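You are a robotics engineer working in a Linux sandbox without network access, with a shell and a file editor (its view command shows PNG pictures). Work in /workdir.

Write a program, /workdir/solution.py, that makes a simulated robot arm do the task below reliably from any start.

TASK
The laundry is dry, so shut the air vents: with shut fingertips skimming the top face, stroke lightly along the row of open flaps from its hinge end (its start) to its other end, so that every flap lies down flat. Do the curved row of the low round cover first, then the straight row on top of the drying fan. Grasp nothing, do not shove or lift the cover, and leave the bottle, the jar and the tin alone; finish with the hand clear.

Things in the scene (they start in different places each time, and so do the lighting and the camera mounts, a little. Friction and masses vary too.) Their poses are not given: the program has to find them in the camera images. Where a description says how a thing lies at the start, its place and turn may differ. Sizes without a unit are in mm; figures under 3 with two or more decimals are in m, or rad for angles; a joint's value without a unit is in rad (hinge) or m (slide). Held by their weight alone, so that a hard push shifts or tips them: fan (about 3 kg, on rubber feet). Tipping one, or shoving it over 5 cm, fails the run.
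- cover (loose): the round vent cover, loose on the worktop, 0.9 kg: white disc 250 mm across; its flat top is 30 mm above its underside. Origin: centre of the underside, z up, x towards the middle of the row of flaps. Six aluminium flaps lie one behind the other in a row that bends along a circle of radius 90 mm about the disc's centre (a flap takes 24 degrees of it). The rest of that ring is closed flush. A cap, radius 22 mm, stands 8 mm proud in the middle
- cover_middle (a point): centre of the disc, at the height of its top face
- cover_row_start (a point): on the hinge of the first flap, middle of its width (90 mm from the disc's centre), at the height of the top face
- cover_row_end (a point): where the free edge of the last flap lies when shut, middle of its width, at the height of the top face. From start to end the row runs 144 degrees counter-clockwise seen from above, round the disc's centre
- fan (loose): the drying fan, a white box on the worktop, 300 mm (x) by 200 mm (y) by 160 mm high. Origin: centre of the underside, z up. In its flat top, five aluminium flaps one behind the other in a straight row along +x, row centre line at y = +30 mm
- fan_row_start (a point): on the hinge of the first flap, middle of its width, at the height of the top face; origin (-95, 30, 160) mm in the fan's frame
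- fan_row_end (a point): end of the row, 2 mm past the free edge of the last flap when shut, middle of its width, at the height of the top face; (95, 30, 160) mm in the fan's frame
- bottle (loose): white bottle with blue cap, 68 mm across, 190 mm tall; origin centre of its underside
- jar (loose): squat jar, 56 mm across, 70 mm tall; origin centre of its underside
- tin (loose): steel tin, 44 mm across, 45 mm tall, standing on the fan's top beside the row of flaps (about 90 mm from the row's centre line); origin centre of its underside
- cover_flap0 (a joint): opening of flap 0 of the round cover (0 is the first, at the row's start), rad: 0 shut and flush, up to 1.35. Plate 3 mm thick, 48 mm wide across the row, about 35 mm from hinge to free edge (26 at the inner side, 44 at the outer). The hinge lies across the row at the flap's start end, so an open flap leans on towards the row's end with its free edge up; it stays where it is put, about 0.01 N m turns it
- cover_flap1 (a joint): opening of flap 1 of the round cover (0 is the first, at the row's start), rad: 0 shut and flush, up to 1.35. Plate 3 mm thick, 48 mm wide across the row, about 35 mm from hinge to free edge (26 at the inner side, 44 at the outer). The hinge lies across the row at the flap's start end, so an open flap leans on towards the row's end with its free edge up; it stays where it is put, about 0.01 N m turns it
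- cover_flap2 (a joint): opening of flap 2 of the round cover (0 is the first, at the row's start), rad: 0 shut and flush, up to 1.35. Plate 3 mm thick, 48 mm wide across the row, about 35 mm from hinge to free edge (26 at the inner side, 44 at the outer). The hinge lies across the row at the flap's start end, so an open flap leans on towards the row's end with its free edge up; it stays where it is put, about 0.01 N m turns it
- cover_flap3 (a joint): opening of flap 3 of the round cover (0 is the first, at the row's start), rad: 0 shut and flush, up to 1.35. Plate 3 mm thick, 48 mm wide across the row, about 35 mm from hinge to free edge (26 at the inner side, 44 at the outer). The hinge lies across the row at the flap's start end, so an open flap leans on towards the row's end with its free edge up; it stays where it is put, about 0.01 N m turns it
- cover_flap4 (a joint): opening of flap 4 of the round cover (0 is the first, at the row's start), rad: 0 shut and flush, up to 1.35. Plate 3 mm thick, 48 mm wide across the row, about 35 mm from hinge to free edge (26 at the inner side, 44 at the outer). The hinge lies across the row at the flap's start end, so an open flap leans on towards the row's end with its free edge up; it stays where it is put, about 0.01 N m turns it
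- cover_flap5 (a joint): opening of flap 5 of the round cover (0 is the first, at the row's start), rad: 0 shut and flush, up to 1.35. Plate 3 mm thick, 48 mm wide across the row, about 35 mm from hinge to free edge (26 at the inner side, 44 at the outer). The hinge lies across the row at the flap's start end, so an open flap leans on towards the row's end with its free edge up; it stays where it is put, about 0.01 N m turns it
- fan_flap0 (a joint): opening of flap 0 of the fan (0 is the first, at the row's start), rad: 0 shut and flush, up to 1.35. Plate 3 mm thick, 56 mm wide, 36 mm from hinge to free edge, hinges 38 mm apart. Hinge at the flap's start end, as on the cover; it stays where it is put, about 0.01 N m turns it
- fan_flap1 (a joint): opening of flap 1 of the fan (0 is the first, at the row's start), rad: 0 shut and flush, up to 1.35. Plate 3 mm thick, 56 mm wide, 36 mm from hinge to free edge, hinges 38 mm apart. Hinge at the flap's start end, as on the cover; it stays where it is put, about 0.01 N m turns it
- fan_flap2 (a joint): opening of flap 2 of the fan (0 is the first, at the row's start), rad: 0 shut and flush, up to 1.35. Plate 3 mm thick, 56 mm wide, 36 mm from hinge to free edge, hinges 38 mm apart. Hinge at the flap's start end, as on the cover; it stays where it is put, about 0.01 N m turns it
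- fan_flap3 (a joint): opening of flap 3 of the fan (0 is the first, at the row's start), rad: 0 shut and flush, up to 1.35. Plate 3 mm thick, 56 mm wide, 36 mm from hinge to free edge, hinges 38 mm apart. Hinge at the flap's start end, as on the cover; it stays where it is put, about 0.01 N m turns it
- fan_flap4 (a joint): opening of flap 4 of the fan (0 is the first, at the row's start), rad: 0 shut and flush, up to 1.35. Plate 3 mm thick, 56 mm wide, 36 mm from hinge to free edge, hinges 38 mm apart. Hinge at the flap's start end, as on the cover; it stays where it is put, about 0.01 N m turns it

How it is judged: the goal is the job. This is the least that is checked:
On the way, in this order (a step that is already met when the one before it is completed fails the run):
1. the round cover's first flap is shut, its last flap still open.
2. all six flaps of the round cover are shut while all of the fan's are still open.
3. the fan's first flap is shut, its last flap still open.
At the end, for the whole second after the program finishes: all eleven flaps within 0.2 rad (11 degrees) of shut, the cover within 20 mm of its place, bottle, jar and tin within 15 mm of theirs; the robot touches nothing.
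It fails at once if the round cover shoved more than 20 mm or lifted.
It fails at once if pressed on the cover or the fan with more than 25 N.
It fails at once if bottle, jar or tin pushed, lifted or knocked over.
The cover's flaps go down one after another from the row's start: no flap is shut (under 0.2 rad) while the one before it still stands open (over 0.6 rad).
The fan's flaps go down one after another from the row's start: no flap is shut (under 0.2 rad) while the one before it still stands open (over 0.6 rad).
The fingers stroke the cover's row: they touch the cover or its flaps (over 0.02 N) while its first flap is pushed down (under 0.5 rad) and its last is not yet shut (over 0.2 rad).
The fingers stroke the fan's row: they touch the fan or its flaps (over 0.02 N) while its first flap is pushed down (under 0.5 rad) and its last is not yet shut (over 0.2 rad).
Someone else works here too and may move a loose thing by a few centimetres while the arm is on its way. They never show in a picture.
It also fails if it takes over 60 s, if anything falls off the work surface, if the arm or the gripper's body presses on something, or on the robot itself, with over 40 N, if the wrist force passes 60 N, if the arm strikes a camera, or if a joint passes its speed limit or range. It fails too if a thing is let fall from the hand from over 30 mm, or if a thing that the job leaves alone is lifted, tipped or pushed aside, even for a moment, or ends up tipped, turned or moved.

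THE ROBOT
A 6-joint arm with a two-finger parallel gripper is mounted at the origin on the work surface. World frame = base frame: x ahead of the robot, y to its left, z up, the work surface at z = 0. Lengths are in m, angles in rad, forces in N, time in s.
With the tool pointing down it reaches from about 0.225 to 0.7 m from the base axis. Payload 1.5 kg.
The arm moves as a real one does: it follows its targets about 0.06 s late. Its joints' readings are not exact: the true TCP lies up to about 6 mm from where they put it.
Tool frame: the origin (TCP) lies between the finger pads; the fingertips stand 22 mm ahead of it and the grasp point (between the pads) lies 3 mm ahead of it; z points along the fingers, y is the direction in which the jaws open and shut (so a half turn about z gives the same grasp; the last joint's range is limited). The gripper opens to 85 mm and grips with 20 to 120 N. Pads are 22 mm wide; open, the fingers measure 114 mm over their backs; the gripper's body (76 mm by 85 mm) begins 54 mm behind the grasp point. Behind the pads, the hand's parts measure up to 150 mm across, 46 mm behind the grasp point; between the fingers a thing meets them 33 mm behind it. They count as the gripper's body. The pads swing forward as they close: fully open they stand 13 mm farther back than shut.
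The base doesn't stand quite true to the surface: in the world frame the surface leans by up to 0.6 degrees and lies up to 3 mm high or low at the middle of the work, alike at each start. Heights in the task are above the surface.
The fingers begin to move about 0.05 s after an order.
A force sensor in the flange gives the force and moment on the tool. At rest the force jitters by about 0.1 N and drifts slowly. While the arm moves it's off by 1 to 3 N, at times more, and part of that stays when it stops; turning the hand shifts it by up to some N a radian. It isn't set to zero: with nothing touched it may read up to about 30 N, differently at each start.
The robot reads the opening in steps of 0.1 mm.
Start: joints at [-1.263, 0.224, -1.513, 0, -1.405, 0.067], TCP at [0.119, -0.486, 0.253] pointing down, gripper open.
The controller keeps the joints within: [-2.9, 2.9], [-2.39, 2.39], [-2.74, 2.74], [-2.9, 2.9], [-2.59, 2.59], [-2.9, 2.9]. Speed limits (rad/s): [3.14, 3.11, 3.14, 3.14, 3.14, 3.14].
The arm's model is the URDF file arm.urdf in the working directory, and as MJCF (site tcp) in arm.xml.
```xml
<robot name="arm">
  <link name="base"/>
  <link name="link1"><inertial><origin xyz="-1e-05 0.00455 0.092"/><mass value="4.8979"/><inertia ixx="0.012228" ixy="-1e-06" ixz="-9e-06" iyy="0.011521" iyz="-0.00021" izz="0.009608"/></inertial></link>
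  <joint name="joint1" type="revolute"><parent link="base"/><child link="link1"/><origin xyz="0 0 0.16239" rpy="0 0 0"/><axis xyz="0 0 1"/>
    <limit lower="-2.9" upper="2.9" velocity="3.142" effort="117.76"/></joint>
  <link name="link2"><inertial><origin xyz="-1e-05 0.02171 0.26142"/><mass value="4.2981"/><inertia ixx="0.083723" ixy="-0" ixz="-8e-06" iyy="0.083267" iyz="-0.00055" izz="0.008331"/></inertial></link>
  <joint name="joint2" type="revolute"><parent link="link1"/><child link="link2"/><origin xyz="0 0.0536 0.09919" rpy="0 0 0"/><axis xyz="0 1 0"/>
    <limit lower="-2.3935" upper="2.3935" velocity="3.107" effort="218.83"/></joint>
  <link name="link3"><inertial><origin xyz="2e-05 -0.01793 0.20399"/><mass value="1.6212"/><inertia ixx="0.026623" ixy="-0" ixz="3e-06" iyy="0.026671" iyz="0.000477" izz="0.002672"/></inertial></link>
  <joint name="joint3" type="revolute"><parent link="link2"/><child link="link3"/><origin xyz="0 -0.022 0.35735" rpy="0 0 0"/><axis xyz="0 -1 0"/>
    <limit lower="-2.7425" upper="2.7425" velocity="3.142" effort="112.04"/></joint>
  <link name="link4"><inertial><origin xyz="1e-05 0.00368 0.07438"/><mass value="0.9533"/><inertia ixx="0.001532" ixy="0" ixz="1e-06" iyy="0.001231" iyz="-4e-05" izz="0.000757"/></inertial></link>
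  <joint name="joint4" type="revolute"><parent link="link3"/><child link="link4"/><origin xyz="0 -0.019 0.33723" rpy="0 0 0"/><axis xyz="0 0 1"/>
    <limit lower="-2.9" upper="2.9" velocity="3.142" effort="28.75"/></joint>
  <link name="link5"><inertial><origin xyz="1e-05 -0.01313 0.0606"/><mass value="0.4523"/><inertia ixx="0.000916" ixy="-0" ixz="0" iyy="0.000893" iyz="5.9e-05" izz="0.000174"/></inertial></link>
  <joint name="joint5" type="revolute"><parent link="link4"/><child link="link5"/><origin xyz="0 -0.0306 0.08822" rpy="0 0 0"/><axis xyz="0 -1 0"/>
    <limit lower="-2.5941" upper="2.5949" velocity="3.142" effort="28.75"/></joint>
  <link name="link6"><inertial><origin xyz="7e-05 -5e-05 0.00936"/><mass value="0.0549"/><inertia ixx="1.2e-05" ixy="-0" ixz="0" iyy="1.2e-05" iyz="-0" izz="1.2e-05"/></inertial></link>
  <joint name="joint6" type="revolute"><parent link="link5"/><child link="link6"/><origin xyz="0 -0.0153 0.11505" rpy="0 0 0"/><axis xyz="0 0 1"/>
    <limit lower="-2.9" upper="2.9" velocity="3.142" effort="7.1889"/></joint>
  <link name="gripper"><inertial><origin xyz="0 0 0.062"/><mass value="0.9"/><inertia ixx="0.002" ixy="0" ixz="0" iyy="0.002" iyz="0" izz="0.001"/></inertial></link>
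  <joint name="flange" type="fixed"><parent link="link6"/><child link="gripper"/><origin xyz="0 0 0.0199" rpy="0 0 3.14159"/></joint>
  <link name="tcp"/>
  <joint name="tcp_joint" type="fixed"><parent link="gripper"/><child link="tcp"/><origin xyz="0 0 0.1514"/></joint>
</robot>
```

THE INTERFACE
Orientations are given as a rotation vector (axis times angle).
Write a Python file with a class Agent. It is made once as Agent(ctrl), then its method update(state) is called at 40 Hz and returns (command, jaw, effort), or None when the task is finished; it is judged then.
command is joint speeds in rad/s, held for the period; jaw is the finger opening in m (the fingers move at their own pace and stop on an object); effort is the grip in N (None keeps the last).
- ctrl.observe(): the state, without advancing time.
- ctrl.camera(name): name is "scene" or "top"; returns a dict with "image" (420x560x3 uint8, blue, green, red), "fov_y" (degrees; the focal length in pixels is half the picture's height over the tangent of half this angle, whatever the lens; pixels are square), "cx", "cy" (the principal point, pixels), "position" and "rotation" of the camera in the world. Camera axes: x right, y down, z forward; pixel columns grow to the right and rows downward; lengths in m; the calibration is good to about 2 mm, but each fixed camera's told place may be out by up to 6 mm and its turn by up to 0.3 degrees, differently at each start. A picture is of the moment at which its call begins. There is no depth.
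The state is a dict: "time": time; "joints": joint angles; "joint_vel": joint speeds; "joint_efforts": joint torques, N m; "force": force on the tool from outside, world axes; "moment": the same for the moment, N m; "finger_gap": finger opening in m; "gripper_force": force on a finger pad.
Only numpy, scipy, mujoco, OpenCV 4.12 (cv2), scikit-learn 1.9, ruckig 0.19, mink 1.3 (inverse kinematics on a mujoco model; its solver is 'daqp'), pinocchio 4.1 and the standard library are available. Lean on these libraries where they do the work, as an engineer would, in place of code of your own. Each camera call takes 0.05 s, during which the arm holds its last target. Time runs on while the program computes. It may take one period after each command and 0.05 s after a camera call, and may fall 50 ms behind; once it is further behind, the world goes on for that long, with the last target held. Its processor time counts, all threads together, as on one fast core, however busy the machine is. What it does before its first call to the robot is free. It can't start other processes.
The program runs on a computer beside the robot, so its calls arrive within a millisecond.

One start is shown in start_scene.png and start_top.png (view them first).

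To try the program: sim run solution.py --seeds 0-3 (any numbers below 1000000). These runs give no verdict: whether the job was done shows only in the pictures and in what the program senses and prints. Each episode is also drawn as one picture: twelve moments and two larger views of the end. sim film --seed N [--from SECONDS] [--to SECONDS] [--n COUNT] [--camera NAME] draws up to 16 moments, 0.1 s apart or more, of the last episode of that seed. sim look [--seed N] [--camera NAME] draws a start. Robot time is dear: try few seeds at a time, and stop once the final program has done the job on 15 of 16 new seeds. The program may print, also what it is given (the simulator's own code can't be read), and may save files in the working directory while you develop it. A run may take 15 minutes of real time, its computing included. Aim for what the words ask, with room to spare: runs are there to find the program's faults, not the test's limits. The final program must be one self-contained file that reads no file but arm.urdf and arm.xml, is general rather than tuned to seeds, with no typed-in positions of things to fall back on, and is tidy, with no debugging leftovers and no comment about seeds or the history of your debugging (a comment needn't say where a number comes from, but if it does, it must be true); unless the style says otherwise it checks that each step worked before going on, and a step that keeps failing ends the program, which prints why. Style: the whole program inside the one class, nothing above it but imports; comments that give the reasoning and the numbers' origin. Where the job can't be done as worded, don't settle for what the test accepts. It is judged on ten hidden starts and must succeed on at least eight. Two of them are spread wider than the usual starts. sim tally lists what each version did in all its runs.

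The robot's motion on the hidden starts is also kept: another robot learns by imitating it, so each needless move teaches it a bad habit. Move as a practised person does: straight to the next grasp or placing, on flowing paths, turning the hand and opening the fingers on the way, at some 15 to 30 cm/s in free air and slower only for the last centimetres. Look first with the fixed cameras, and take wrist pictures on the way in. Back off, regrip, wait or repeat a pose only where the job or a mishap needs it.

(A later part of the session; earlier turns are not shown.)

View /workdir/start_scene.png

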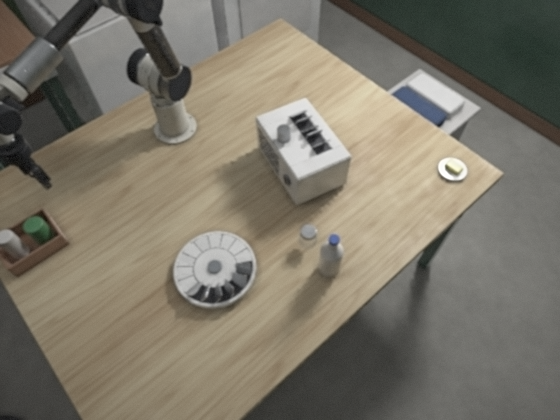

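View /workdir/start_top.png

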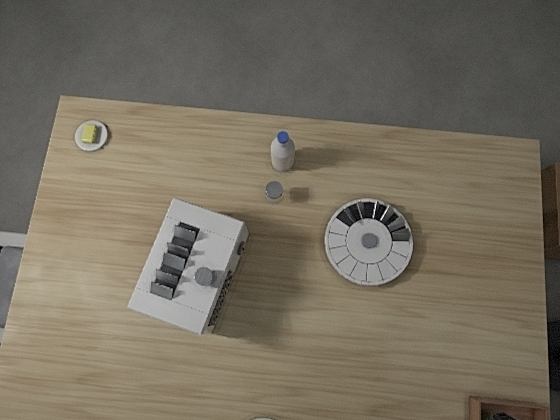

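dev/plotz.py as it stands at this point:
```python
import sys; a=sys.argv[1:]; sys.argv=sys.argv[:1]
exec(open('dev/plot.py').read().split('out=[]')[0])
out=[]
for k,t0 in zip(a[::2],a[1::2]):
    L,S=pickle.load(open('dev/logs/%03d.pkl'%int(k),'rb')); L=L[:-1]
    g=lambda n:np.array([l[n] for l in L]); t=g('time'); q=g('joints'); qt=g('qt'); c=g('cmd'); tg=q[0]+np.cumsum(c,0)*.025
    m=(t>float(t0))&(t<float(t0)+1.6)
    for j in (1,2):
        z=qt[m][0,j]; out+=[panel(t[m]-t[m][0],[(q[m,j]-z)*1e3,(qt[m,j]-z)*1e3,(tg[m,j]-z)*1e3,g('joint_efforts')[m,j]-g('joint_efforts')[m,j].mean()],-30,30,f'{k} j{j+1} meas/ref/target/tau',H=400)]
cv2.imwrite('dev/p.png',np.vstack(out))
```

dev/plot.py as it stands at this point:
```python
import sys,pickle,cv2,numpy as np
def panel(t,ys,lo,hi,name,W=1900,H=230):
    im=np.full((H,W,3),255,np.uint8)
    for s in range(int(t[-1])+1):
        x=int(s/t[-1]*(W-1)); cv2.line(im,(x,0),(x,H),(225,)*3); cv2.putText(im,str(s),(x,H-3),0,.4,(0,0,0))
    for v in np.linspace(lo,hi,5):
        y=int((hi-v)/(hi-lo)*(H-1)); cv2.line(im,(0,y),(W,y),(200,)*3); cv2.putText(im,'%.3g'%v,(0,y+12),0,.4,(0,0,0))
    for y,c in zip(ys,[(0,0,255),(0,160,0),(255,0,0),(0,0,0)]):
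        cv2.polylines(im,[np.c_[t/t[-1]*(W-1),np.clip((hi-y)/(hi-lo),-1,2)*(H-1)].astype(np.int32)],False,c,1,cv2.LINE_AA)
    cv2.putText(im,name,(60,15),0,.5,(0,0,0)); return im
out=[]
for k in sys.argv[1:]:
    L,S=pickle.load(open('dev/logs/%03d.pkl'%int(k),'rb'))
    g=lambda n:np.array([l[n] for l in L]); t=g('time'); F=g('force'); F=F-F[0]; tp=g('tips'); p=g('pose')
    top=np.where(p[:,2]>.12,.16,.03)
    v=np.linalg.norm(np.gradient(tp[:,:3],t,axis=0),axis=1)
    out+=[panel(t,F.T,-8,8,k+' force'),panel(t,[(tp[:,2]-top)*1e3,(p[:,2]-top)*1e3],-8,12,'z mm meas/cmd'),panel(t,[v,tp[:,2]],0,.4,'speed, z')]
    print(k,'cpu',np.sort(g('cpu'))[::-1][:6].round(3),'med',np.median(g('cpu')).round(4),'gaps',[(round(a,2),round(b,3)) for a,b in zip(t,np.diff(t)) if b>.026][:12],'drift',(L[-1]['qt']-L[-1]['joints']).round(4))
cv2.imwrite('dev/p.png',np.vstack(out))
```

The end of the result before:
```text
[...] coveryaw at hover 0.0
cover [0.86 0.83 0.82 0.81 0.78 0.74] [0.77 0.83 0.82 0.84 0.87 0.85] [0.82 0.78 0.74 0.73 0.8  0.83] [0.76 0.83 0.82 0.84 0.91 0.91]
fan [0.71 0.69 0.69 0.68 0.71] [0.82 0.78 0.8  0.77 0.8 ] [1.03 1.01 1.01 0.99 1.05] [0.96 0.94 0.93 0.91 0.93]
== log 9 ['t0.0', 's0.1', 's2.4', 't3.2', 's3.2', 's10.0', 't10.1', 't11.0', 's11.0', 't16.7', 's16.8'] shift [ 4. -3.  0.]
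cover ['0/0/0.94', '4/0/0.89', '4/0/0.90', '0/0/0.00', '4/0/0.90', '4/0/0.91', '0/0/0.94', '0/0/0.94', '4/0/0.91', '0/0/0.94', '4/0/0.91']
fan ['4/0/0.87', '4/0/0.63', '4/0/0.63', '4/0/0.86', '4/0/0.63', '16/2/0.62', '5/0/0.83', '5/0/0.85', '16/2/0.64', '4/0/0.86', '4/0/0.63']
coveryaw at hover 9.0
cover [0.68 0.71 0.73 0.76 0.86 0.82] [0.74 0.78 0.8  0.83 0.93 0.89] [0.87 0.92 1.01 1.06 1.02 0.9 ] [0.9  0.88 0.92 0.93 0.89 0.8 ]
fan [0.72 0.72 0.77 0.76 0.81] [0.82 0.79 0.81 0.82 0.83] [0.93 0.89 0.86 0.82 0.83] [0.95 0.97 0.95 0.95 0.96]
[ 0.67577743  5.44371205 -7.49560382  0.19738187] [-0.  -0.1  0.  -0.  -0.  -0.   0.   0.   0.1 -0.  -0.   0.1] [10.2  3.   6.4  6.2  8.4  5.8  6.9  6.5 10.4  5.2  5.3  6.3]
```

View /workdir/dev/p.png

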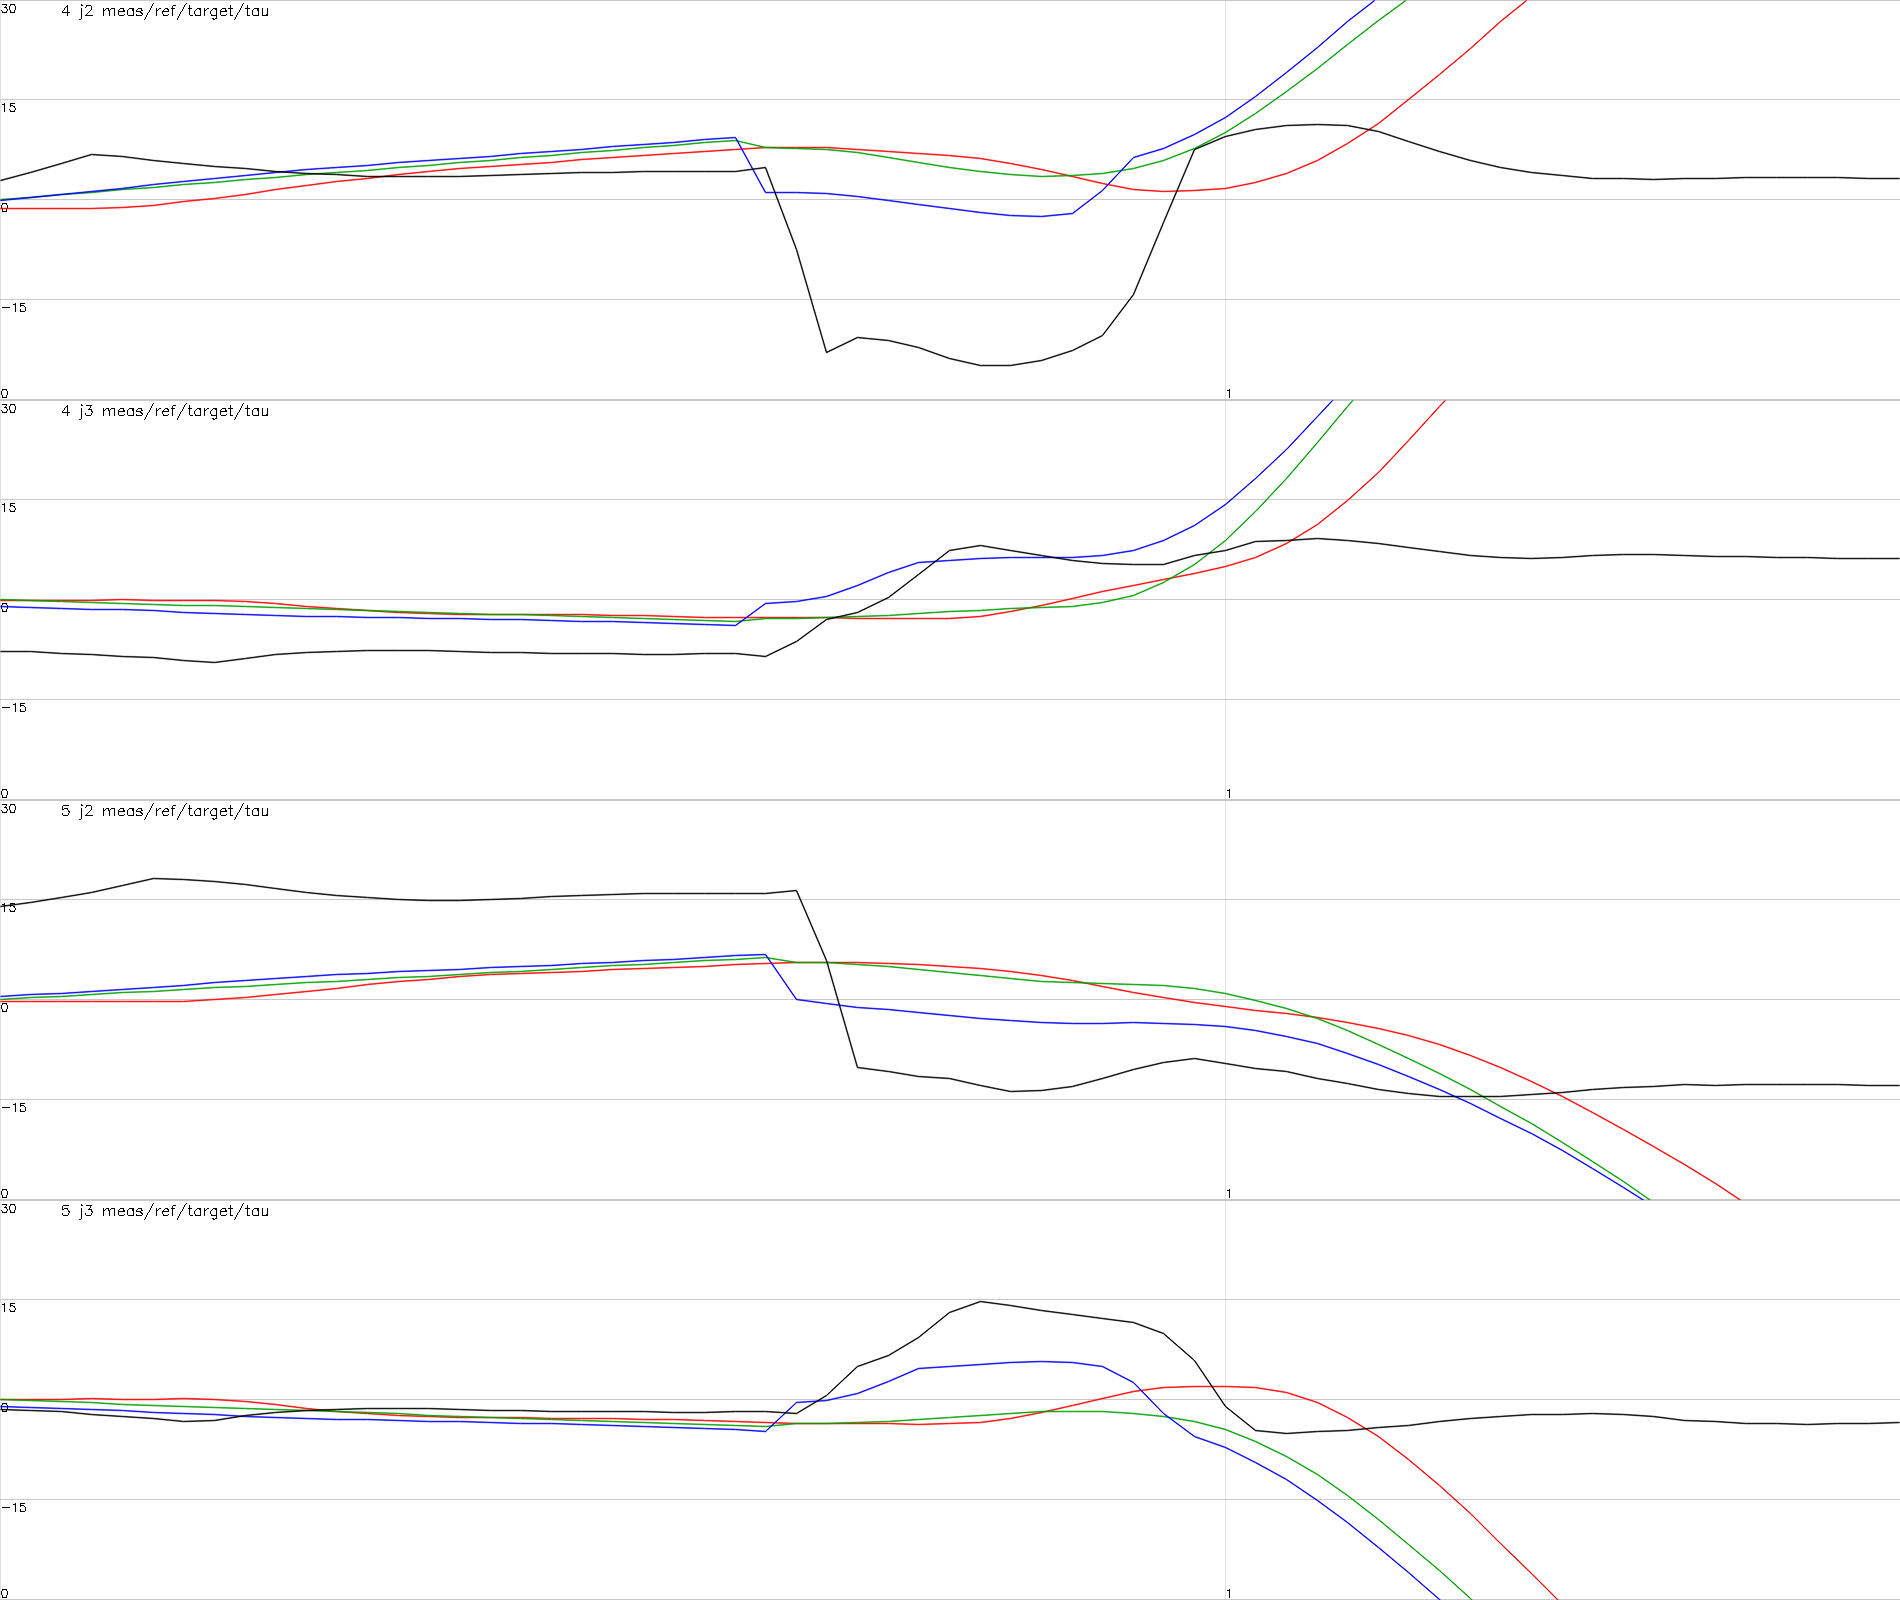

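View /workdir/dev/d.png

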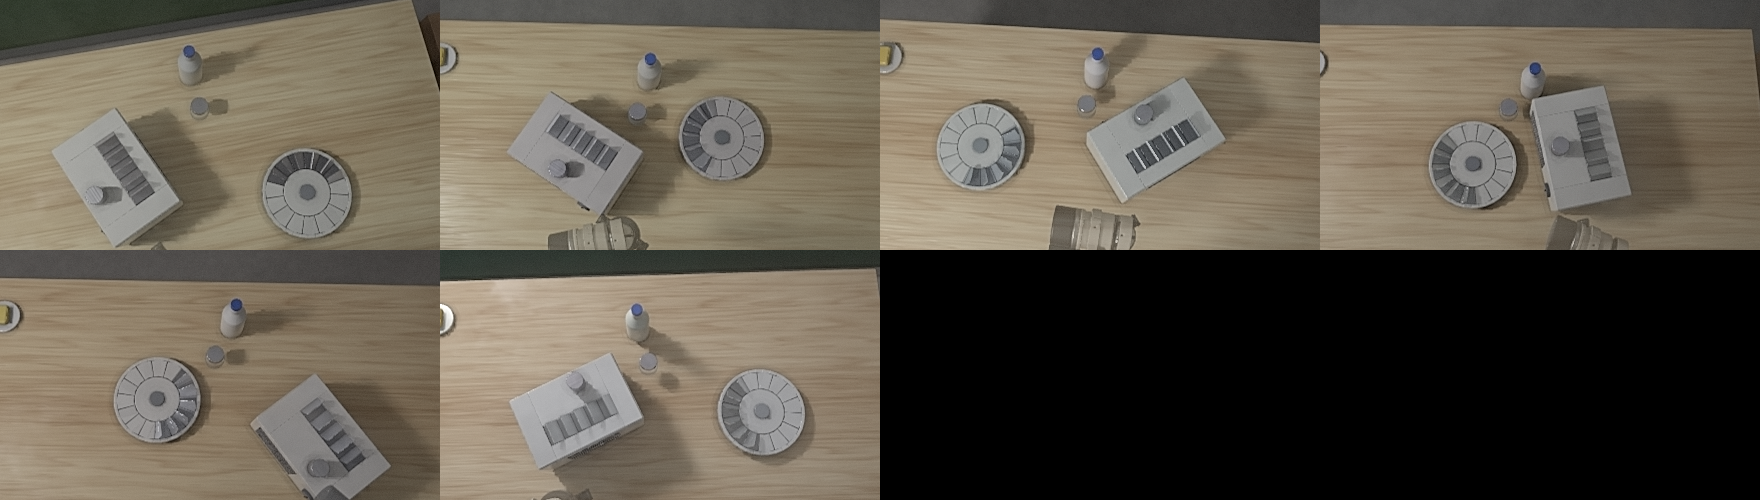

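```bash
cd /workdir; cat > dev/ident.py <<'E'
import sys; sys.argv=sys.argv[:1]
exec(open('dev/plot.py').read().split('out=[]')[0])
import mujoco
from scipy.ndimage import gaussian_filter1d as gf
m=mujoco.MjModel.from_xml_path('arm.xml'); d=mujoco.MjData(m)
out=[]
for k in (1,4):
    L,S=pickle.load(open('dev/logs/%03d.pkl'%k,'rb')); L=L[:-1]
    g=lambda n:np.array([l[n] for l in L]); t=g('time'); q=g('joints'); v=g('joint_vel'); c=g('cmd'); tg=q[0]+np.cumsum(c,0)*.025; tau=g('joint_efforts')
    G=[]
    for x in q: d.qpos[:]=x; mujoco.mj_forward(m,d); G.append(d.qfrc_bias.copy())
    tau=tau-np.array(G); P=[];I=[]
    ok=np.r_[np.diff(t)<.026,True]; ok=np.convolve(~ok,np.ones(9),'same')==0; ok[:10]=False
    for j in (0,1,2):
        X=np.c_[np.roll(tg[:,j],1)-q[:,j],v[:,j],*[np.roll(c[:,j],i) for i in range(1,6)]]
        hp=lambda x:x-gf(x,2,axis=0)
        w=np.linalg.lstsq(hp(X)[ok],hp(tau[:,j])[ok])[0]; print(k,j,w.round(1))
        I.append(tau[:,j]-X@w)
    out+=[panel(t,I,-30,30,'I',H=300),panel(t,[abs(c).max(1),abs(c[:,:3]).max(1)],0,1.2,'max cmd',H=300)]
cv2.imwrite('dev/p.png',np.vstack(out))
E
python3 dev/ident.py
```

View /workdir/dev/p.png

```text
1 0 [1585.8  -61.8  -66.   163.6 -164.8   62.3  -20.2]
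1 1 [ 3.307e+03 -1.667e+02 -3.900e+01  1.140e+01  6.400e+00  1.500e+00
  1.000e-01]
1 2 [ 1.5873e+03 -5.9700e+01 -2.3700e+01 -9.0000e-01  4.0000e-01 -1.3000e+00
  2.0000e-01]
4 0 [1780.1  -91.8  -18.9   18.5    5.6    4.3   -4.7]
4 1 [ 3.1915e+03 -1.4250e+02 -3.7900e+01  1.1300e+01  7.2000e+00  4.3000e+00
 -7.0000e-01]
4 2 [ 1.6547e+03 -5.5600e+01 -2.6400e+01 -2.3000e+00 -1.2000e+00 -3.0000e-01
 -1.9000e+00]
```

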